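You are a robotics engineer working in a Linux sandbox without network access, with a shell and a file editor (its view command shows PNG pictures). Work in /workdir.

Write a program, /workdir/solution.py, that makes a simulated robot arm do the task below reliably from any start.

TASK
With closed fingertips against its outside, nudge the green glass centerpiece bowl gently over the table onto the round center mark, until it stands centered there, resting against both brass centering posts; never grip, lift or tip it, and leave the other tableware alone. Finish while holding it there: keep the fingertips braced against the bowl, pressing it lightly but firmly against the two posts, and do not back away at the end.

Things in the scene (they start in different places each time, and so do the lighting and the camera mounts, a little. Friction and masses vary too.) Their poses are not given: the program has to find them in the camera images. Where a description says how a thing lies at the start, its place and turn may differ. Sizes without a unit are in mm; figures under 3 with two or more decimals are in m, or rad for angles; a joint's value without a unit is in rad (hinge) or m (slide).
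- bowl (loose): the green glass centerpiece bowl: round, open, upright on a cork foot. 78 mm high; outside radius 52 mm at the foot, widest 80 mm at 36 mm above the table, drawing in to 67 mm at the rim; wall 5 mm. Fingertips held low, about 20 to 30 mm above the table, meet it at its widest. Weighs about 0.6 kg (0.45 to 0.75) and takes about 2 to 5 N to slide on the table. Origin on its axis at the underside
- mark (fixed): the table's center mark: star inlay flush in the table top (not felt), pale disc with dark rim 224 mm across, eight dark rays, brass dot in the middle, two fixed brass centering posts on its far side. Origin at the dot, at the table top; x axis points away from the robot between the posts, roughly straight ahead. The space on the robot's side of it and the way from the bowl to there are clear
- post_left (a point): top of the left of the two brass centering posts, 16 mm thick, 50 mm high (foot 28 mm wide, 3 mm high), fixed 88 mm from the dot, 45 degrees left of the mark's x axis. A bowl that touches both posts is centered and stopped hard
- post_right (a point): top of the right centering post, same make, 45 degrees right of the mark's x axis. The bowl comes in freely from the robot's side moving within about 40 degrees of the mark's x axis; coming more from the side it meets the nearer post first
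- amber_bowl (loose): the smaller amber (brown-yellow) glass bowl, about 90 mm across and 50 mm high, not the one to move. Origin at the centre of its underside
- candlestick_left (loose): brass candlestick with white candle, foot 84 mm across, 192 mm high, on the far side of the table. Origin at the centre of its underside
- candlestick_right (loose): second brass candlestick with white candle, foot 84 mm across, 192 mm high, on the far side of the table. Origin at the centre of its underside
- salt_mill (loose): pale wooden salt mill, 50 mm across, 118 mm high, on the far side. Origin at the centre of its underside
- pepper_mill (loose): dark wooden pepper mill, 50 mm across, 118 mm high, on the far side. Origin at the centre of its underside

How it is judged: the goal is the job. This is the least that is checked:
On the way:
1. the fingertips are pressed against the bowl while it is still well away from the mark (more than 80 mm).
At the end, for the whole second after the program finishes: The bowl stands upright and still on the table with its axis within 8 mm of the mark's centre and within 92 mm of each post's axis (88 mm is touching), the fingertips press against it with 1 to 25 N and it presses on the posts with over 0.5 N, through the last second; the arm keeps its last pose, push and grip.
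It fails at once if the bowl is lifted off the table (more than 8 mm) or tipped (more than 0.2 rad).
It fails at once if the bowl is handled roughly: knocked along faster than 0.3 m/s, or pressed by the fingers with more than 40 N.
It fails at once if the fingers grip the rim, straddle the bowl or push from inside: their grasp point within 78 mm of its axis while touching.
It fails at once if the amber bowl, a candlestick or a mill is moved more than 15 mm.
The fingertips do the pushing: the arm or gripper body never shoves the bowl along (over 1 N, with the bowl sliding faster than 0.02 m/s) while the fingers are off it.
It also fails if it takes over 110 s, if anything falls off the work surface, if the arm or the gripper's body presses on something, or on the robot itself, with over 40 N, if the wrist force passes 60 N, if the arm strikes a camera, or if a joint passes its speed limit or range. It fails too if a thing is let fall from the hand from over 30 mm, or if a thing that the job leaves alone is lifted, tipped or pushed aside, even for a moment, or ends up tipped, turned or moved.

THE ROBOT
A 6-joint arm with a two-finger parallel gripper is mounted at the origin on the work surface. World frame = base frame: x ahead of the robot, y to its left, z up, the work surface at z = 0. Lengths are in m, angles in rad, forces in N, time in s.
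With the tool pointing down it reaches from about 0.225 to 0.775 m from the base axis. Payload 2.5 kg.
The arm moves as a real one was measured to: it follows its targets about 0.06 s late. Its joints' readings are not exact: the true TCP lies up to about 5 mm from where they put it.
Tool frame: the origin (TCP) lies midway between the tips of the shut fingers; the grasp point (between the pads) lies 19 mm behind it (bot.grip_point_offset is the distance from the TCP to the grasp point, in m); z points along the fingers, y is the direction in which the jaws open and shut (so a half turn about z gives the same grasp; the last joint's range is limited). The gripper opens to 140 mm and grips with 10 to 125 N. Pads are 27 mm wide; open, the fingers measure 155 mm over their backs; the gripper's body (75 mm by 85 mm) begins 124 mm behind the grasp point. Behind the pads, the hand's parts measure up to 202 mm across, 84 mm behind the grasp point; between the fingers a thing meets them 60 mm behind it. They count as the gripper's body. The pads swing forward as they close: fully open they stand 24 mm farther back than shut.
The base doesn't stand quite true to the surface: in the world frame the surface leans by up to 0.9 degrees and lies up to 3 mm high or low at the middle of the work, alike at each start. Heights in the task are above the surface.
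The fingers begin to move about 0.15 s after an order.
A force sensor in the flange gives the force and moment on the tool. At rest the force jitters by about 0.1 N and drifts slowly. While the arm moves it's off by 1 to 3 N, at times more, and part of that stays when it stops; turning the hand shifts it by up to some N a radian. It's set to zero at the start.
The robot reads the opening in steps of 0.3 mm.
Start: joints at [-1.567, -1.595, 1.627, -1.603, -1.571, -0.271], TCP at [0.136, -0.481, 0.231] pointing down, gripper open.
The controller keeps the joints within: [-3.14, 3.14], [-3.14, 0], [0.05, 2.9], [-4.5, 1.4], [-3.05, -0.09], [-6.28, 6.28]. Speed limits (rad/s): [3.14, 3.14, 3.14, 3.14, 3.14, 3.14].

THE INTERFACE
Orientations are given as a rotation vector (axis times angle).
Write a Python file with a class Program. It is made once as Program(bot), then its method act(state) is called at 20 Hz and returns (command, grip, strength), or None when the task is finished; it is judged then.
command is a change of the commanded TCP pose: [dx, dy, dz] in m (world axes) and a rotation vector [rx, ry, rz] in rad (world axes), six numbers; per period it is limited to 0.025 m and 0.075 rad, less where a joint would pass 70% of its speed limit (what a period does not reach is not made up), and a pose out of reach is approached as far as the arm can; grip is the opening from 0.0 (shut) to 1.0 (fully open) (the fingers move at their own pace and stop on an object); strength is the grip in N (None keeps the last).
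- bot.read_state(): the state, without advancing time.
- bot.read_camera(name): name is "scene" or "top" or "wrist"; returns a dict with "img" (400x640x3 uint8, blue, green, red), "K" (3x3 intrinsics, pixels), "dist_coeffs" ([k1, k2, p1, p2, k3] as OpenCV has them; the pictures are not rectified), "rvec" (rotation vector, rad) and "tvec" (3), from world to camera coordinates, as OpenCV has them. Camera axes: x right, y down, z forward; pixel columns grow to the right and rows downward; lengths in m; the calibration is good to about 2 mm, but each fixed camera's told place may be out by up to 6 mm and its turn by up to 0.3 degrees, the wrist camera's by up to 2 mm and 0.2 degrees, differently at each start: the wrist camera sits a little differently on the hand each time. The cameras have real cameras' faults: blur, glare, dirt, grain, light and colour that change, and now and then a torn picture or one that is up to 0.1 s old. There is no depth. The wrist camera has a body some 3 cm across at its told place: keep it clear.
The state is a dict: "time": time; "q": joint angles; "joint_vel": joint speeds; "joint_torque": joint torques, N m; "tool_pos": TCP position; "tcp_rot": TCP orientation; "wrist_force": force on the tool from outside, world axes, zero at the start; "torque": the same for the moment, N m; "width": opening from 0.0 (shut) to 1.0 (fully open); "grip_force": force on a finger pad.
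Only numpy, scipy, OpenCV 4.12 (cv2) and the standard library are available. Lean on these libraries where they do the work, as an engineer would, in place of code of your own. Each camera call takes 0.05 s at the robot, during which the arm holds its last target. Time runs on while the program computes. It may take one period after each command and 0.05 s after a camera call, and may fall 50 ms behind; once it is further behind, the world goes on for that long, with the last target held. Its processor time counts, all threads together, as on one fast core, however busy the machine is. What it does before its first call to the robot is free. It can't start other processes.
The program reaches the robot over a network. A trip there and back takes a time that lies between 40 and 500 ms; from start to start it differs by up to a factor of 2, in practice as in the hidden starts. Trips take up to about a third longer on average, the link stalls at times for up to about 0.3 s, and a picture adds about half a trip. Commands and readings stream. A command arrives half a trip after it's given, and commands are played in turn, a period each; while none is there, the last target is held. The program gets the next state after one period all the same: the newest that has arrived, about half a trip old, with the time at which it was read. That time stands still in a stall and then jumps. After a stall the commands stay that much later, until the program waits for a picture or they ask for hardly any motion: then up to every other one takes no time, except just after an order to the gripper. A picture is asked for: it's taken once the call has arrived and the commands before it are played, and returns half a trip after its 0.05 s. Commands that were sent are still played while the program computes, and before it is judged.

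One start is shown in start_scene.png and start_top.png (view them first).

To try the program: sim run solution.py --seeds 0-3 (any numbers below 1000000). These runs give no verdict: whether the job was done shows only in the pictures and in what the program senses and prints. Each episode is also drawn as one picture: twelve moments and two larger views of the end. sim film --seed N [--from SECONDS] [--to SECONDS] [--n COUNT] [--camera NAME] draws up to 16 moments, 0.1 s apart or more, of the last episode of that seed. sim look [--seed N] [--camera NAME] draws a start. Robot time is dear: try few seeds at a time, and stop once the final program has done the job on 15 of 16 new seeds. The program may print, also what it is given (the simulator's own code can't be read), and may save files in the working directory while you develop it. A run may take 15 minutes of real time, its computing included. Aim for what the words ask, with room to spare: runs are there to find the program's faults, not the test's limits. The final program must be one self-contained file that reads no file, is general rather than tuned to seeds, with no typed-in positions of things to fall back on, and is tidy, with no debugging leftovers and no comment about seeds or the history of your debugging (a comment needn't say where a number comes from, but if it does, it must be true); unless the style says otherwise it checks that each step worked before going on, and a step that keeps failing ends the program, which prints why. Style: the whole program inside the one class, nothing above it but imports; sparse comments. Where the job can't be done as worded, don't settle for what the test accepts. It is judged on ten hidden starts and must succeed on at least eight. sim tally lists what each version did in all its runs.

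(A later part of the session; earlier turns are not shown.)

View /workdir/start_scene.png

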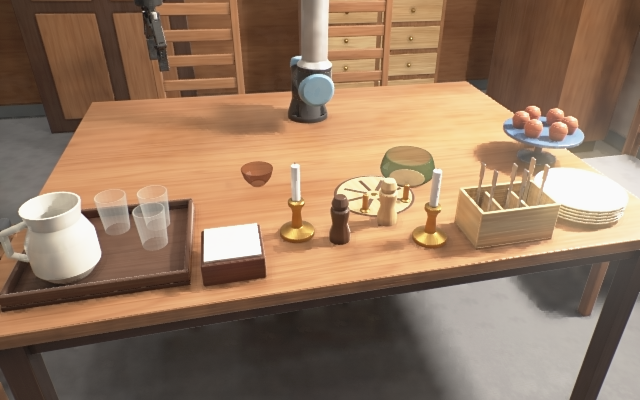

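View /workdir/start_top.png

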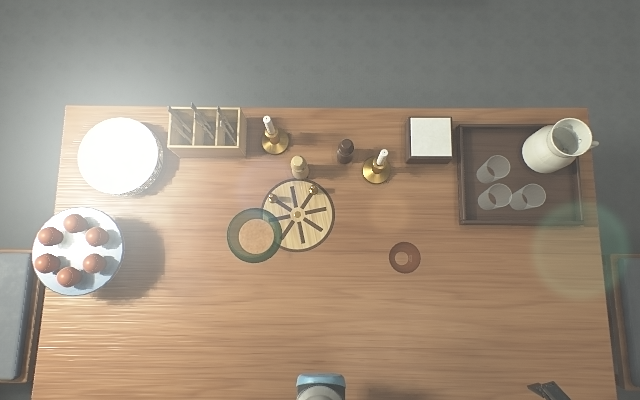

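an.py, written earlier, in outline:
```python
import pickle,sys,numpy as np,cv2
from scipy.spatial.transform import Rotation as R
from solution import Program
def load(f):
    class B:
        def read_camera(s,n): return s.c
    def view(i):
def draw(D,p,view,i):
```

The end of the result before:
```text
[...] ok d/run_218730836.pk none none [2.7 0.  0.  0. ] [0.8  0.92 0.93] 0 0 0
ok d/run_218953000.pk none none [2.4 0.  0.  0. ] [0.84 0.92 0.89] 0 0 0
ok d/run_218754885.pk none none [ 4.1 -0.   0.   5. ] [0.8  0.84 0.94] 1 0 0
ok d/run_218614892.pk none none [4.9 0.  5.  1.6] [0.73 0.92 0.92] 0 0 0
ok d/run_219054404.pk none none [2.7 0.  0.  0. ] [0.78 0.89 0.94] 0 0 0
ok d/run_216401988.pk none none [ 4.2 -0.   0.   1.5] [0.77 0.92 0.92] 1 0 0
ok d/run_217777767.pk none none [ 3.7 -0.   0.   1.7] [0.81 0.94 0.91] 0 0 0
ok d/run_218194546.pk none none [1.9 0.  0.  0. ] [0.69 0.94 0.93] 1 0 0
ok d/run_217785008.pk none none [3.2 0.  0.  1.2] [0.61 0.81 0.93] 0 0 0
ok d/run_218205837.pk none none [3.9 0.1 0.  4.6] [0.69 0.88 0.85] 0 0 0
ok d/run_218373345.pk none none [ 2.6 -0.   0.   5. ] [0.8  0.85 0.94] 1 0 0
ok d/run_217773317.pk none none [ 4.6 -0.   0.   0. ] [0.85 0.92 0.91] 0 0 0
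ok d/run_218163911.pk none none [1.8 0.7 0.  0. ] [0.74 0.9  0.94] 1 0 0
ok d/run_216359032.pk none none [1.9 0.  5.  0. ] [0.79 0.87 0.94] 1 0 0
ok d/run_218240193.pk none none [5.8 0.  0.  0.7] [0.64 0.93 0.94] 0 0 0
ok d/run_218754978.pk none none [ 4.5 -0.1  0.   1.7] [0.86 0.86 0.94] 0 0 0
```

```bash
cd /workdir; cat solution.py devtail.py > dev.py; sim run dev.py --seeds 143,195; cat solution.py
```

```text
seed 143: ran (70.73 s, 1.01 s of it while the program computed)
  peaks (forces smoothed over 0.04 s; joint_speed as a share of its limit): {'wrist_N': 12.82, 'joint_speed': 0.39}
  printed:
     mark:0.78 mark:0.83 bowl:0.89 ambe:0.94 cand:0.57 cand:0.40 pepp:0.83 salt:0.68 t 8.2917 mark [ 0.559 -0.003] axis 17 amber dist 0.248
    route [[67.0, 192.0], [-60.0, 144.0], [-104.0, -18.0], [-6.0, -2.0]]
    press at 50.5417 [-6.4 -3.5] drag 0.9 standoff 0.0908
    Holding the bowl against the posts with 10.8 N, 0.9 mm from the dot.
    d/run_219991221.pk
seed 195: ran (82.53 s, 1.05 s of it while the program computed)
  peaks (forces smoothed over 0.04 s; joint_speed as a share of its limit): {'wrist_N': 16.31, 'joint_speed': 0.4}
  printed:
     mark:0.84 mark:0.82 bowl:0.92 ambe:0.89 cand:0.55 cand:0.44 pepp:0.88 salt:0.70 t 10.5333 mark [0.455 0.063] axis -17 amber dist 0.126
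    route [[-30.0, -220.0], [-78.0, -84.0], [-64.0, -17.0], [-6.0, -2.0]]
    press at 39.6 [-4.9 -2.7] drag 1.5 standoff 0.0892
    Holding the bowl against the posts with 11.6 N, 0.4 mm from the dot.
    d/run_220099619.pk
seed 143 drawn, picture: /workdir/pics/film_20_143.png
seed 195 drawn, picture: /workdir/pics/film_20_195.png
2 run
import cv2
import numpy as np
from scipy.ndimage import gaussian_filter
from scipy.spatial.transform import Rotation


class Program:
    """Finds the tableware, nudges the bowl along a clear route and holds it against the posts."""

    PERIOD = 0.05
    TIME_LIMIT = 104.0
    # Round things: the colour channels that are higher inside the outline, and (height, radius) rings.
    SHAPES = {
        "bowl": (("green", "dark"), [(0, .052), (.016, .069), (.036, .079), (.078, .0665)]),
        "amber": (("brown",), [(0, .022), (.022, .036), (.050, .044)]),
        "mark": (("light",), [(0, .104)]),
        "post": (("brass",), [(.003, .014), (.050, .008)]),
        "candlestick": (("brass",), [(.005, .042)]),
        "pepper": (("dark",), [(0, .025), (.090, .024), (.118, .014)]),
        "salt": (("green",), [(0, .025), (.090, .024), (.118, .014)]),
    }
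    POST_DISTANCE = 0.088
    BOWLS_TOUCH = 0.121  # between the two bowls' axes
    LEVER = 0.33         # sensed moment per newton of sideways force on the fingertips
    PUSH_Z, HOVER_Z, LOOK_Z = 0.024, 0.23, 0.31
    STOP_SHORT = 0.006   # the last stretch before the posts is covered by feel
    HOLD_FORCE = 11.0
    CELL = 0.005

    def __init__(self, bot):
        self.bot = bot
        self.standoff = 0.091    # TCP to the bowl's axis when touching; refined while pushing
        self.drag = []
        self.steps = self.run()

    def act(self, state):
        self.state = state
        try:
            if state["time"] > self.TIME_LIMIT:
                raise RuntimeError("out of time")
            command = next(self.steps, None)
        except RuntimeError as why:
            print(f"Stopped: {why}")
            return None
        return None if command is None else (command, 0.0, 40.0)

    def run(self):
        self.pos = np.array(self.state["tool_pos"], float)
        self.rot = Rotation.from_rotvec(self.state["tcp_rot"])
        self.yaw = self.angle(self.rot.apply((1, 0, 0)))
        yield from self.survey()
        route, headings = self.plan()
        yield from self.come_down(headings[0])
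        for leg in range(3):
            yield from self.follow(route[leg + 1], headings[leg], last=leg == 2)
        yield from self.seat()

    # Geometry

    @staticmethod
    def unit(angle):
        return np.stack([np.cos(angle), np.sin(angle)], -1)

    @staticmethod
    def angle(vector):
        return np.arctan2(vector[..., 1], vector[..., 0])

    @staticmethod
    def wrap(angle):
        return (angle + np.pi) % (2 * np.pi) - np.pi

    @staticmethod
    def length(vector):
        return np.hypot(vector[..., 0], vector[..., 1])

    # Vision

    def picture(self, name):
        shot = self.bot.read_camera(name)
        K, rvec, tvec = (np.array(shot[key], float) for key in ("K", "rvec", "tvec"))
        turn = cv2.Rodrigues(rvec)[0]
        view = {"P": K @ np.c_[turn, tvec.ravel()], "eye": -turn.T @ tvec.ravel()}
        image = cv2.undistort(shot["img"], K, np.array(shot["dist_coeffs"], float))
        logs = np.log(cv2.GaussianBlur(image.astype(np.float32), (0, 0), 0.8) + 8)
        hidden = np.ones(image.shape[:2], np.uint8)
        hidden[5:-5, 6:-6] = 0
        if name == "wrist":
            hand = [(.015, .012, .002), (.020, .022, -.060), (.016, .045, -.072), (.018, .068, -.16)]
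            for part in zip(hand, hand[1:]):
                corners = [(i * x, j * y, z) for x, y, z in part for i in (-1, 1) for j in (-1, 1)]
                pixels = self.project(view, self.pos + self.rot.apply(corners))
                cv2.fillConvexPoly(hidden, cv2.convexHull(pixels.astype(np.int32)), 1)
        logs[hidden > 0] = np.nan
        b, g, r = cv2.split(logs)
        view.update(green=g - r, brown=r - 1.5 * g, brass=g - b, light=g / 2, dark=-r)
        return view

    @staticmethod
    def project(view, points):
        h = points @ view["P"][:, :3].T + view["P"][:, 3]
        return (h[..., :2] / h[..., 2:]).astype(np.float32)

    def sample(self, view, channel, points):
        return cv2.remap(view[channel], self.project(view, points), None, cv2.INTER_LINEAR,
                         borderMode=cv2.BORDER_CONSTANT, borderValue=np.nan)

    def outline(self, view, shape, places, count):
        """The points that form the shape's silhouette at each place, and their outward normals."""
        z, radius = np.array(self.SHAPES[shape][1]).T
        normals = self.unit(np.arange(count) * 2 * np.pi / count)
        along = (places - view["eye"][:2]) @ normals.T
        ring = np.argmax((along[..., None] + radius) / (view["eye"][2] - z), -1)
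        points = np.dstack([places[:, None] + radius[ring, None] * normals, z[ring]])
        return points, np.c_[normals, np.zeros(count)]

    def evidence(self, views, shape, places, band=0.004):
        """From -1 to 1: how consistently the shape's colour ends at its outline."""
        total, seen, count = 0.0, 0.0, 24
        for view in views:
            points, normals = self.outline(view, shape, places, count)
            step = np.min([self.sample(view, channel, points - band * normals)
                           - self.sample(view, channel, points + band * normals)
                           for channel in self.SHAPES[shape][0]], 0)
            total += np.nansum(np.tanh(step / 0.06), 1)
            seen += np.isfinite(step).sum(1)
        return total / (seen + 0.2 * count)

    def search(self, views, shape, low, high, away_from=()):
        """The best place for the shape in a rectangle of the table, and the evidence for it."""
        places = np.mgrid[low[0]:high[0]:.005, low[1]:high[1]:.005].reshape(2, -1).T
        for centre, distance in away_from:
            places = places[self.length(places - centre) > distance]
        scores = self.evidence(views, shape, places)
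        return places[scores.argmax()], scores.max()

    def fit(self, view, shape, place, reach=0.012):
        """Fits the shape's outline to the edges near a guess; None if too little of it fits."""
        place, swell, count = np.array(place, float), 0.0, 120
        for window in (reach, 0.005, 0.003):
            points, normals = self.outline(view, shape, place[None], count)
            offsets = swell + np.arange(-window - .002, window + .002, .0004)
            strips = points[0][:, None] + offsets[:, None] * normals[:, None]
            edges = np.min([-gaussian_filter(self.sample(view, channel, strips), (0.6, 2.0), (0, 1),
                                             mode=("wrap", "nearest"), truncate=3)
                            for channel in self.SHAPES[shape][0]], 0)[:, 5:-5]
            seen = np.isfinite(edges).all(1)
            if seen.sum() < 0.25 * count:
                return None
            found = offsets[5:-5][edges[seen].argmax(1)]
            rows = np.c_[normals[seen, :2], np.ones(seen.sum())]
            change = np.array([0, 0, swell])
            for scale in np.geomspace(window, 0.001, 10):
                weighted = rows.T / (1 + ((found - rows @ change) / scale) ** 2) ** 2
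                change = np.linalg.solve(weighted @ rows + np.diag([.01, .01, 3]), weighted @ found)
            place, swell = place + change[:2], change[2]
        good = np.abs(found - rows @ change) < 0.0012
        if good.sum() < 0.2 * count or good.mean() < 0.5 or abs(swell) > 0.004:
            return None
        return place

    def look(self):
        yield from self.wait(0.3)
        view = self.picture("wrist")
        self.state = self.bot.read_state()
        if np.linalg.norm(self.state["tool_pos"] - self.pos) > 0.008:
            raise RuntimeError("the arm did not get to where it was sent")
        return view

    def measure(self, shape, guess):
        for attempt in range(4):
            self.view = yield from self.look()
            start = guess
            if attempt:
                start, _ = self.search([self.view], shape, guess - 0.03, guess + 0.03)
            place = self.fit(self.view, shape, start)
            if place is not None:
                return place
        raise RuntimeError(f"the wrist camera cannot make out the {shape}")

    def find(self, views, shape, away_from=()):
        """Searches the pictures so far, together and singly, then pictures from other viewpoints."""
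        groups = [views] + [[view] for view in reversed(views)]
        for viewpoint in (None, (0.45, -0.17), (0.45, 0.17)):
            if viewpoint:
                yield from self.move((*viewpoint, self.LOOK_Z), 0.0)
                views.append((yield from self.look()))
                groups = [views[-1:], views]
            for group in groups:
                place, score = self.search(group, shape, (0.34, -0.42), (0.76, 0.42), away_from)
                if score > 0.55:
                    return place
        raise RuntimeError(f"cannot find the {shape}")

    def mark_axis(self, views):
        """The rays give the mark's turn to within an eighth; the posts tell which eighth."""
        angles = np.arange(180) * 2 * np.pi / 180
        rings = self.mark + np.linspace(.035, .07, 8)[:, None, None] * self.unit(angles)
        shade = self.sample(views[-1], "dark", np.dstack([rings, np.zeros(rings.shape[:2])]))
        phase = np.angle(np.nansum((shade - np.nanmean(shade)) * np.exp(8j * angles))) / 8
        rays = phase + np.arange(-2, 3) * np.pi / 4
        brass = self.evidence(views, "post", self.mark + self.POST_DISTANCE * self.unit(rays), 0.003)
        pairs = brass[:-2] + brass[2:]
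        second, best = np.sort(pairs)[-2:]
        if best - second < 0.15:
            raise RuntimeError("cannot tell where the posts stand")
        return rays[1 + pairs.argmax()]

    def align(self, view):
        """Shifts a fixed camera's told place so that it agrees with the wrist camera on the mark."""
        guess, _ = self.search([view], "mark", self.mark - 0.02, self.mark + 0.02)
        seen = self.fit(view, "mark", guess)
        if seen is not None:
            shift = np.r_[self.mark - seen, 0]
            view["eye"] += shift
            view["P"][:, 3] -= view["P"][:, :3] @ shift

    def refit_mark(self):
        """Corrects the mark's place from the picture that last showed the bowl; returns the correction."""
        dot = self.fit(self.view, "mark", self.mark, 0.007)
        if dot is None or self.length(dot - self.mark) > 0.005:
            return np.zeros(2)
        shift, self.mark = dot - self.mark, dot
        return shift

    def map_clutter(self, views):
        """Distance to the nearest large dark thing, such as the tray, for each cell of the table."""
        cells = np.dstack(np.mgrid[0:200, -120:120]) * self.CELL
        points = np.dstack([cells, np.zeros(cells.shape[:2])])
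        known = (self.length(cells - self.bowl) < 0.11) | (self.length(cells - self.mark) < 0.12)
        total, seen = 0.0, 0.0
        for view in views:
            shade = self.sample(view, "dark", points)
            shade -= np.nanmedian(shade[(self.length(cells - self.bowl) < 0.3) & ~known])
            total, seen = total + np.nan_to_num(shade), seen + np.isfinite(shade)
        dark = ((total > 0.45 * seen) & ~known).astype(np.uint8)
        dark = cv2.morphologyEx(dark, cv2.MORPH_OPEN, np.ones((4, 4), np.uint8))
        self.clutter = cv2.distanceTransform(1 - dark, cv2.DIST_L2, 5) * self.CELL

    def survey(self):
        views = [self.picture("top")]
        yield from self.move((0.58, 0.0, self.LOOK_Z), 0.0)
        views.append((yield from self.look()))
        mark = yield from self.find(views, "mark")
        self.camera_offset = views[1]["eye"][:2] - self.pos[:2]
        self.mark = yield from self.measure_from_above("mark", mark, 0.27)
        views.append(self.view)
        self.align(views[0])
        self.axis = self.mark_axis(views)
        self.posts = self.mark + self.POST_DISTANCE * self.unit(self.axis + np.array([-1, 1]) * np.pi / 4)
        self.bowl = yield from self.find(views, "bowl")
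        self.amber = yield from self.find(views, "amber", [(self.bowl, 0.11)])
        if self.length(self.amber - self.mark) < 0.2:
            self.amber = yield from self.measure_from_above("amber", self.amber, 0.27)
        self.bowl = yield from self.measure_from_above("bowl", self.bowl, self.HOVER_Z)
        views.append(self.view)
        self.map_clutter(views)
        self.tall = []
        taken = [(self.bowl, 0.1), (self.mark, 0.11), (self.amber, 0.06)]
        for shape in ("candlestick", "candlestick", "pepper", "salt"):
            place, score = self.search(views, shape, (self.mark[0] + 0.04, -0.3), (0.88, 0.3), taken)
            if score > 0.35:
                self.tall.append(place)
                taken.append((place, 0.05))

    def measure_from_above(self, shape, guess, height):
        yield from self.move((*(guess - self.camera_offset), height), 0.0)
        return (yield from self.measure(shape, guess))

    # Planning

    def hand_cost(self, bowl, heading):
        """Penalty for the hand standing behind the bowl too near to things, or out of reach."""
        tip = bowl - (self.standoff + 0.005) * self.unit(heading)
        obstacles = ([(self.amber, 0.07), (self.posts[0], 0.03), (self.posts[1], 0.03)]
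                     + [(place, 0.085) for place in self.tall])
        gaps = [self.length(tip - place) - size for place, size in obstacles]
        gaps += [0.80 - self.length(tip), self.length(tip) - 0.24]
        row, column = np.moveaxis(np.rint(tip / self.CELL).astype(int), -1, 0)
        gaps.append(self.clutter[np.clip(row, 0, 199), np.clip(column + 120, 0, 239)] - 0.02)
        return 20 * sum(np.exp(np.minimum(-gap / 0.01, 8)) for gap in gaps)

    def plan(self):
        """The cheapest route of three straight legs, the last of which leads in between the posts."""
        room = self.length(self.amber - self.mark)
        if room < self.BOWLS_TOUCH:
            raise RuntimeError(f"the amber bowl stands {1000 * room:.0f} mm from the dot; "
                               "the green bowl cannot be centered without shoving it")
        grid = np.meshgrid(np.radians(np.arange(-44, 45, 4)), (.016, .035, .06, .1),
                           np.radians(np.arange(-70, 71, 10)), (.2, .35, .5, .7), (0, 1))
        slant, run_in, detour, share, off_axis = (values.ravel() for values in grid)
        end = self.mark - self.STOP_SHORT * self.unit(self.axis + off_axis * slant)
        gate = end - run_in[:, None] * self.unit(self.axis + slant)
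        direct = gate - self.bowl
        via = self.bowl + (share * self.length(direct))[:, None] * self.unit(self.angle(direct) + detour)
        routes = np.stack([np.broadcast_to(self.bowl, via.shape), via, gate, end], 1)
        legs = np.diff(routes, axis=1)
        lengths, headings = self.length(legs), np.unwrap(self.angle(legs)[:, ::-1])[:, ::-1]
        turns = np.diff(headings, axis=1)
        points = routes[:, :3, None] + legs[:, :, None] * np.linspace(0, 1, 10)[:, None]

        amber_gap = self.length(points - self.amber) - self.BOWLS_TOUCH
        density = 1 + 30 * np.exp(np.minimum(-amber_gap / 0.007, 8)) + self.hand_cost(points, headings[..., None])
        for place in self.tall:
            density += 20 * np.exp(np.minimum((0.11 - self.length(points - place)) / 0.007, 8))
        post_gap = np.minimum(*(self.length(points[:, :2] - post) for post in self.posts)) - self.POST_DISTANCE
        density[:, :2] += 10 * np.exp(np.minimum(-post_gap / 0.006, 8))
        cost = (density.mean(2) * lengths).sum(1) + 0.03 * (turns ** 2).sum(1) + 0.25 * slant ** 2
        cost += 0.02 * self.hand_cost(routes[:, 1:3], headings[:, :2] + turns / 2).sum(1)
        cost += 0.03 * self.hand_cost(self.bowl, headings[:, 0]) + 0.003 / run_in + 0.05 * off_axis
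        usable = ((amber_gap.min((1, 2)) > 0) & (post_gap.min((1, 2)) > -0.003)
                  & (lengths.min(1) > 0.012) & (np.abs(headings).max(1) < 4.0))
        if not usable.any():
            raise RuntimeError("no route to the mark is clear of the amber bowl and the posts")
        best = np.where(usable, cost, np.inf).argmin()
        return routes[best], headings[best]

    # Motion

    def command(self, pos, yaw):
        rot = Rotation.from_euler("xz", (np.pi, yaw))
        change = np.r_[pos - self.pos, (rot * self.rot.inv()).as_rotvec()]
        self.pos, self.rot, self.yaw = np.array(pos, float), rot, yaw
        return change

    def wait(self, seconds):
        for _ in range(round(seconds / self.PERIOD)):
            yield np.zeros(6)

    def ease(self, seconds):
        count = max(4, int(np.ceil(seconds / self.PERIOD)))
        return (1 - np.cos(np.pi * np.arange(1, count + 1) / count)) / 2

    def move(self, goal, yaw, speed=0.2):
        start, start_yaw = self.pos, self.yaw
        shift = np.array(goal) - start
        distance = np.linalg.norm(shift)
        for share in self.ease(max(distance / speed, 2.2 * distance ** 0.5, abs(yaw - start_yaw) / 0.8)):
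            yield self.command(start + share * shift, start_yaw + share * (yaw - start_yaw))

    def guarded(self, motion, limit=20.0):
        start, start_yaw = self.pos, self.yaw
        for command in motion:
            yield command
            if np.linalg.norm(self.state["wrist_force"] - self.force_zero) > limit:
                yield from self.move(start, start_yaw)
                raise RuntimeError("the hand met unexpected resistance")

    def behind(self, heading, gap):
        return np.r_[self.bowl - (self.standoff + gap) * self.unit(heading), self.PUSH_Z]

    def tare(self):
        readings = []
        for command in self.wait(0.3):
            yield command
            readings.append(np.r_[self.state["wrist_force"], self.state["torque"]])
        self.force_zero, self.torque_zero = np.split(np.mean(readings, 0), 2)

    def push_force(self):
        """The horizontal force on the bowl, from the moment, which motion disturbs less than the force."""
        mx, my, _ = self.state["torque"] - self.torque_zero
        return np.array([my, -mx]) / self.LEVER

    def come_down(self, heading):
        yield from self.move((*self.behind(heading, 0.012)[:2], self.HOVER_Z), heading)
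        yield from self.move((*self.pos[:2], 0.11), heading, 0.12)
        self.bowl = yield from self.measure("bowl", self.bowl)
        yield from self.tare()
        yield from self.guarded(self.move(self.behind(heading, 0.010), heading, 0.06))
        self.bowl = yield from self.measure("bowl", self.bowl)
        yield from self.tare()

    def go_round(self, heading, gap):
        """Eases off the bowl and walks the fingertips round it, to face the new heading."""
        offset = self.bowl - self.pos[:2]
        start, start_gap, start_yaw = self.angle(offset), self.length(offset) - self.standoff, self.yaw
        turn = self.wrap(heading - start)
        for share in self.ease(0.25 + abs(turn) / 0.6):
            ease_off = min(1.0, share * (1 + 10 * abs(turn)))
            yield self.command(self.behind(start + share * turn, start_gap + ease_off * (gap - start_gap)),
                               start_yaw + share * (heading - start_yaw))

    def nudge(self, heading, distance, speed):
        turn = abs(heading - self.yaw)
        yield from self.guarded(self.go_round(heading, min(0.004, 0.001 + 0.02 * turn)))
        yield from self.guarded(self.move(self.behind(heading, -distance), heading, speed))
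        self.drag.append(self.length(self.push_force()))
        self.bowl = yield from self.measure("bowl", self.bowl + distance * self.unit(heading))
        if distance > 0.015:
            touching = (self.bowl - self.pos[:2]) @ self.unit(heading)
            self.standoff = np.clip((self.standoff + touching) / 2, 0.086, 0.097)

    def follow(self, end, heading, last):
        """Nudges the bowl along one leg of the route, steering back onto it after each picture."""
        direction, stuck = self.unit(heading), 0
        while (left := (end - self.bowl) @ direction) > (0.003 if last else 0.008):
            stride = 0.02 if self.length(self.bowl - self.amber) < self.BOWLS_TOUCH + 0.04 else 0.04
            distance = left / np.ceil(left / stride)
            if last and left > 0.018:
                distance = min(stride, left - 0.012)
            aim = end - (left - max(distance, 0.015) - 0.01) * direction
            swerve = np.clip(self.wrap(self.angle(aim - self.bowl) - heading), -0.3, 0.3)
            before = self.bowl
            yield from self.nudge(heading + swerve, distance, 0.012 if last and left <= 0.018 else 0.035)
            stuck = stuck + 1 if (self.bowl - before) @ direction < 0.3 * distance else 0
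            if stuck == 3:
                raise RuntimeError("the bowl does not follow the fingertips")
            if last and self.length(self.bowl - self.mark) < 0.025:
                end = end + self.refit_mark()

    def press(self, heading, force):
        """Creeps on until the push is steady and straight. A bowl on one post only drags the
        fingertips sideways; giving way to that rolls it onto the other post."""
        yield from self.guarded(self.go_round(heading, 0.004))
        yield from self.look()
        yield from self.tare()
        yield from self.move(self.behind(heading, 0.001), heading)
        axes = self.unit(heading + np.array([0, np.pi / 2]))
        gains = np.array([1e-4, 2e-4])    # m/s per newton, ahead and sideways
        start, steady = self.pos, 0.0
        for _ in range(round(30 / self.PERIOD)):
            error = np.array([force, 0]) - axes @ self.push_force()
            steady = steady + self.PERIOD if abs(error[0]) < 1.5 and abs(error[1]) < 0.5 else 0.0
            if steady > 1.5:
                return
            if self.length(self.pos - start) > 0.025:
                raise RuntimeError("the bowl does not come up against the posts")
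            step = (gains * np.clip(error, -12, 12) * self.PERIOD) @ axes
            yield self.command(self.pos + np.r_[step, 0], heading)

    def seat(self):
        slants = np.radians(np.arange(-24, 25, 4))
        heading = self.axis + slants[np.argmin(self.hand_cost(self.mark, self.axis + slants) + 10 * slants ** 2)]
        force = np.clip(4 * np.median(self.drag) + 6, self.HOLD_FORCE, 16)
        for _ in range(2):
            yield from self.press(heading, force)
            self.bowl = yield from self.measure("bowl", self.mark)
            self.refit_mark()
            miss, push = self.length(self.bowl - self.mark), self.push_force()
            if miss < 0.006 and self.length(push - force * self.unit(heading)) < 2:
                print(f"Holding the bowl against the posts with {self.length(push):.1f} N, "
                      f"{1000 * miss:.1f} mm from the dot.")
                return
            if self.state["time"] > self.TIME_LIMIT - 25:
                break
        raise RuntimeError("the bowl does not seat against both posts")
```

```bash
cd /workdir; python3 an.py d/run_220099619.pk 16 | tail -62
```

```text
6 17.2 rel mark [ -25.8 -225.4] innov [0.9 0.2] tool [100.9   0.9]
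7 19.8 rel mark [ -40.8 -190.8] innov [-0.   0.7] tool [91.7  0.3]
8 21.9 rel mark [ -56.4 -157.4] innov [-2.6 -1. ] tool [91.3 -2.8]
9 24.2 rel mark [ -68.7 -124.5] innov [-1.9 -2.4] tool [89.5 -2.5]
10 26.4 rel mark [-80.4 -89. ] innov [-1.3 -1.6] tool [89.2 -1.7]
11 29.4 rel mark [-75.1 -54.2] innov [-3.2  0.2] tool [89.3 -3.1]
12 31.6 rel mark [-62.9 -20.2] innov [ 2.1 -0.7] tool [89.5  2.2]
13 35.5 rel mark [-26.1  -5.5] innov [-1.8  3.9] tool [88.8 -4.2]
14 37.2 rel mark [-16.6  -4.7] innov [1.9 0.1] tool [91.1  0.1]
15 39.2 rel mark [-5.9 -4. ] innov [ 1.2 -0.8] tool [90.2  0.9]
17 72.0 rel mark [ 0.2 -0.3] innov [1.1 1. ] tool [88.1  3.9]
19 80.0 rel mark [ 0.4 -0. ] innov [ 0.1 -0. ] tool [88.3  0.3]
39.2 [-86.   -44.31] [-86.24 -44.65] [4.2 0. ] 0.6 [2.  0.7]
40.4 [-97.53  -7.84] [-95.7  -23.93] [ 2.8 -0.3] 0.5 [-0.1  0. ]
41.58 [-97.12  -5.57] [-97.57  -5.57] [1.5 0.3] -0.3 [-0.1 -0. ]
42.38 [-93.79  -5.57] [-94.19  -5.57] [ 1.1 -0.1] 0.2 [-0.1  0. ]
43.18 [-92.96  -5.57] [-93.56  -5.5 ] [ 4.7 -1. ] 2.8 [ 2.9 -0.3]
43.98 [-92.39  -5.46] [-93.16  -5.34] [ 8.  -1.2] 5.4 [ 6.  -0.9]
44.77 [-92.05  -5.28] [-92.92  -5.1 ] [10.4 -1.3] 7.5 [ 8.5 -1.4]
45.57 [-91.84  -5.07] [-92.77  -4.87] [11.1 -1. ] 9.3 [ 9.5 -1.4]
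46.38 [-91.69  -4.84] [-92.62  -4.62] [11.5 -0.9] 9.2 [10.  -1.4]
46.98 [-91.56  -4.6 ] [-92.54  -4.45] [11.9 -0.8] 9.3 [10.2 -1.5]
47.97 [-91.45  -4.36] [-92.4   -4.14] [12.2 -0.9] 9.1 [10.3 -1.5]
48.77 [-91.34  -4.11] [-92.3   -3.89] [12.3 -1.2] 9.3 [10.4 -1.6]
49.57 [-91.23  -3.86] [-92.19  -3.65] [12.6 -1. ] 9.3 [10.4 -1.6]
50.38 [-91.12  -3.6 ] [-92.09  -3.39] [12.3 -1. ] 9.5 [10.4 -1.6]
51.17 [-91.02  -3.35] [-91.98  -3.13] [12.2 -0.6] 9.2 [10.4 -1.6]
51.98 [-90.91  -3.09] [-91.87  -2.88] [12.2 -0.8] 9.1 [10.4 -1.6]
52.78 [-90.8   -2.83] [-91.77  -2.6 ] [11.6 -0.9] 8.9 [10.4 -1.7]
53.58 [-90.7   -2.57] [-91.66  -2.35] [12.1 -1.1] 9.0 [10.3 -1.6]
54.38 [-90.58  -2.31] [-91.56  -2.09] [12.1 -0.6] 8.5 [10.3 -1.7]
55.17 [-90.47  -2.05] [-91.44  -1.84] [12.  -1.2] 8.6 [10.3 -1.6]
55.97 [-90.36  -1.79] [-91.34  -1.57] [11.8 -1.6] 8.8 [10.3 -1.6]
56.77 [-90.25  -1.52] [-91.22  -1.31] [11.8 -1.8] 8.9 [10.3 -1.6]
57.57 [-90.14  -1.26] [-91.11  -1.05] [12.3 -1.7] 9.3 [10.3 -1.7]
58.38 [-90.02  -1.  ] [-90.99  -0.77] [12.3 -1.6] 8.9 [10.3 -1.6]
59.18 [-89.91  -0.73] [-90.88  -0.52] [12.1 -1. ] 8.9 [10.3 -1.7]
59.97 [-89.79  -0.47] [-90.76  -0.25] [12.4 -1.3] 8.8 [10.3 -1.7]
60.77 [-89.68  -0.2 ] [-90.64   0.02] [11.8 -1.5] 8.9 [10.2 -1.7]
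61.58 [-89.56   0.07] [-90.53   0.29] [12.  -1.5] 9.5 [10.2 -1.7]
62.35 [-89.44   0.34] [-90.43   0.55] [12.2 -1.6] 8.8 [10.2 -1.7]
63.17 [-89.31   0.62] [-90.3    0.84] [12.2 -1.2] 8.4 [10.1 -1.8]
63.98 [-89.18   0.9 ] [-90.17   1.12] [12.3 -1.5] 8.6 [10.1 -1.7]
64.76 [-89.05   1.18] [-90.05   1.39] [11.5 -2.3] 8.4 [10.1 -1.7]
65.58 [-88.93   1.45] [-89.94   1.67] [12.  -2.7] 8.6 [10.2 -1.7]
66.38 [-88.8    1.73] [-89.81   1.95] [12.  -3.1] 8.7 [10.1 -1.8]
67.16 [-88.67   2.  ] [-89.69   2.22] [11.6 -2.3] 8.1 [10.1 -1.8]
67.96 [-88.53   2.29] [-89.56   2.51] [12.4 -1.6] 8.2 [10.1 -1.9]
68.78 [-88.4    2.59] [-89.42   2.8 ] [12.5 -1.7] 8.1 [10.  -1.8]
69.55 [-88.26   2.88] [-89.29   3.08] [12.6 -2. ] 8.3 [ 9.9 -2. ]
70.38 [-88.12   3.18] [-89.15   3.4 ] [12.2 -1.5] 8.4 [10.  -1.9]
71.17 [-87.98   3.49] [-89.01   3.7 ] [12.2 -1.9] 7.9 [10.  -1.9]
71.97 [-87.88   3.7 ] [-88.88   3.98] [11.9 -1.7] 7.8 [ 9.9 -2. ]
73.61 [-92.92  -0.25] [-92.92  -0.25] [ 0.1 -0.3] 0.2 [-0.  0.]
74.42 [-89.46  -0.26] [-89.95  -0.25] [ 2.  -0.6] 1.1 [1.3 0.2]
75.22 [-88.81  -0.24] [-89.53  -0.12] [ 6.1 -1.4] 5.1 [ 5.5 -0.5]
76.03 [-88.42  -0.11] [-89.26   0.07] [ 8.3 -2.2] 7.4 [ 8.1 -1. ]
76.82 [-88.2    0.05] [-89.1    0.25] [11.1 -2.3] 9.0 [ 9.7 -1. ]
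77.58 [-88.07   0.19] [-89.01   0.38] [11.5 -1.3] 9.7 [10.6 -0.7]
78.4 [-87.99   0.28] [-88.95   0.48] [12.2 -1.5] 10.7 [11.1 -0.4]
79.22 [-87.95   0.34] [-88.9    0.53] [12.8 -1.2] 11.0 [11.4 -0.3]
79.98 [-87.93   0.36] [-88.89   0.57] [12.8 -1.5] 11.4 [11.6 -0.2]
```

```bash
cd /workdir; python3 - <<'E'
import an,numpy as np
for f in ('d/run_220099619.pk','d/run_218754978.pk'):
  D,p,view=an.load(f)
  for st,pos,yaw,ph in D['log'][-170::14]:
    r=(an.R.from_rotvec(st['tcp_rot'])*an.R.from_euler('xz',(np.pi,yaw)).inv()).as_rotvec()
    print(((st['tool_pos']-pos)*1e3).round(2),(r*1e3).round(2),(st['wrist_force']-D['force_zero']).round(1),(st['torque']-D['torque_zero']).round(2))
  print()
E
```

```text
[-0.92  0.51 -0.23] [1.27 1.89 0.45] [-11.6   5.6   7.8] [1.58 2.95 0.03]
[-0.93  0.52 -0.24] [1.27 1.91 0.46] [-11.2   5.5   7.8] [1.59 2.95 0.04]
[ 0.69  0.87 -0.25] [1.26 1.94 0.45] [-10.9   5.3   7.8] [1.57 2.96 0.03]
[0.01 0.01 0.01] [ 0.01 -0.03  0.03] [-0.2 -0.2 -0.2] [ 0.01 -0.   -0.01]
[-0.45  0.14  0.  ] [ 0.02  0.07 -0.03] [-1.5  0.8  0.3] [ 0.07  0.29 -0.01]
[-0.62  0.3  -0.09] [0.47 0.85 0.18] [-5.4  3.   4.5] [ 0.61  1.48 -0.  ]
[-0.73  0.39 -0.13] [0.77 1.24 0.3 ] [-7.1  4.5  6.7] [ 0.99  2.24 -0.  ]
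[-0.78  0.46 -0.14] [0.98 1.5  0.38] [-9.1  5.3  8.4] [1.24 2.8  0.01]
[-0.82  0.46 -0.16] [0.98 1.68 0.4 ] [-10.1   5.    9.5] [1.28 3.11 0.01]
[-0.83  0.47 -0.16] [0.95 1.78 0.4 ] [-10.9   4.8  10.1] [1.26 3.35 0.01]
[-0.85  0.48 -0.17] [0.95 1.87 0.4 ] [-11.4   5.   10.6] [ 1.25  3.49 -0.01]
[-0.86  0.48 -0.17] [0.93 1.91 0.39] [-11.6   5.   10.8] [ 1.22  3.58 -0.  ]
[-0.85  0.49 -0.17] [0.91 1.93 0.42] [-11.7   5.   11. ] [ 1.22  3.64 -0.  ]

[-0.6   0.31 -0.12] [0.51 0.8  0.16] [-4.5  2.1  2.1] [0.65 1.13 0.09]
[-0.67  0.38 -0.15] [0.77 1.11 0.25] [-5.9  2.8  3.5] [1.04 1.62 0.06]
[-0.69  0.42 -0.16] [0.9  1.19 0.29] [-6.1  3.4  4.5] [1.21 1.81 0.09]
[-0.45  0.19 -0.06] [0.33 0.51 0.19] [-0.6 -0.2  0.5] [0.03 0.13 0.02]
[-0.51  0.21 -0.09] [0.22 0.49 0.05] [-2.8  0.   0.5] [0.23 0.48 0.04]
[-0.49  0.2  -0.09] [0.2  0.48 0.07] [-2.5  0.2  0.5] [0.22 0.47 0.02]
[-0.59  0.23 -0.11] [0.25 0.63 0.07] [-3.2  0.5  1.4] [0.29 0.7  0.04]
[-0.71  0.27 -0.18] [0.38 1.29 0.09] [-6.1  0.9  3.6] [0.5  1.71 0.06]
[-0.81  0.31 -0.21] [0.43 1.72 0.13] [-8.7  1.2  5.4] [0.67 2.45 0.08]
[-0.87  0.34 -0.23] [0.5  1.98 0.15] [-10.3   1.6   6.8] [0.78 2.88 0.09]
[-0.9   0.38 -0.23] [0.58 2.1  0.2 ] [-10.8   2.    7.4] [0.94 3.11 0.09]
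[-0.91  0.4  -0.24] [0.63 2.17 0.23] [-11.4   2.6   8. ] [1.05 3.25 0.1 ]
[-0.92  0.39 -0.24] [0.69 2.21 0.21] [-11.6   2.4   8.4] [1.09 3.33 0.1 ]
```

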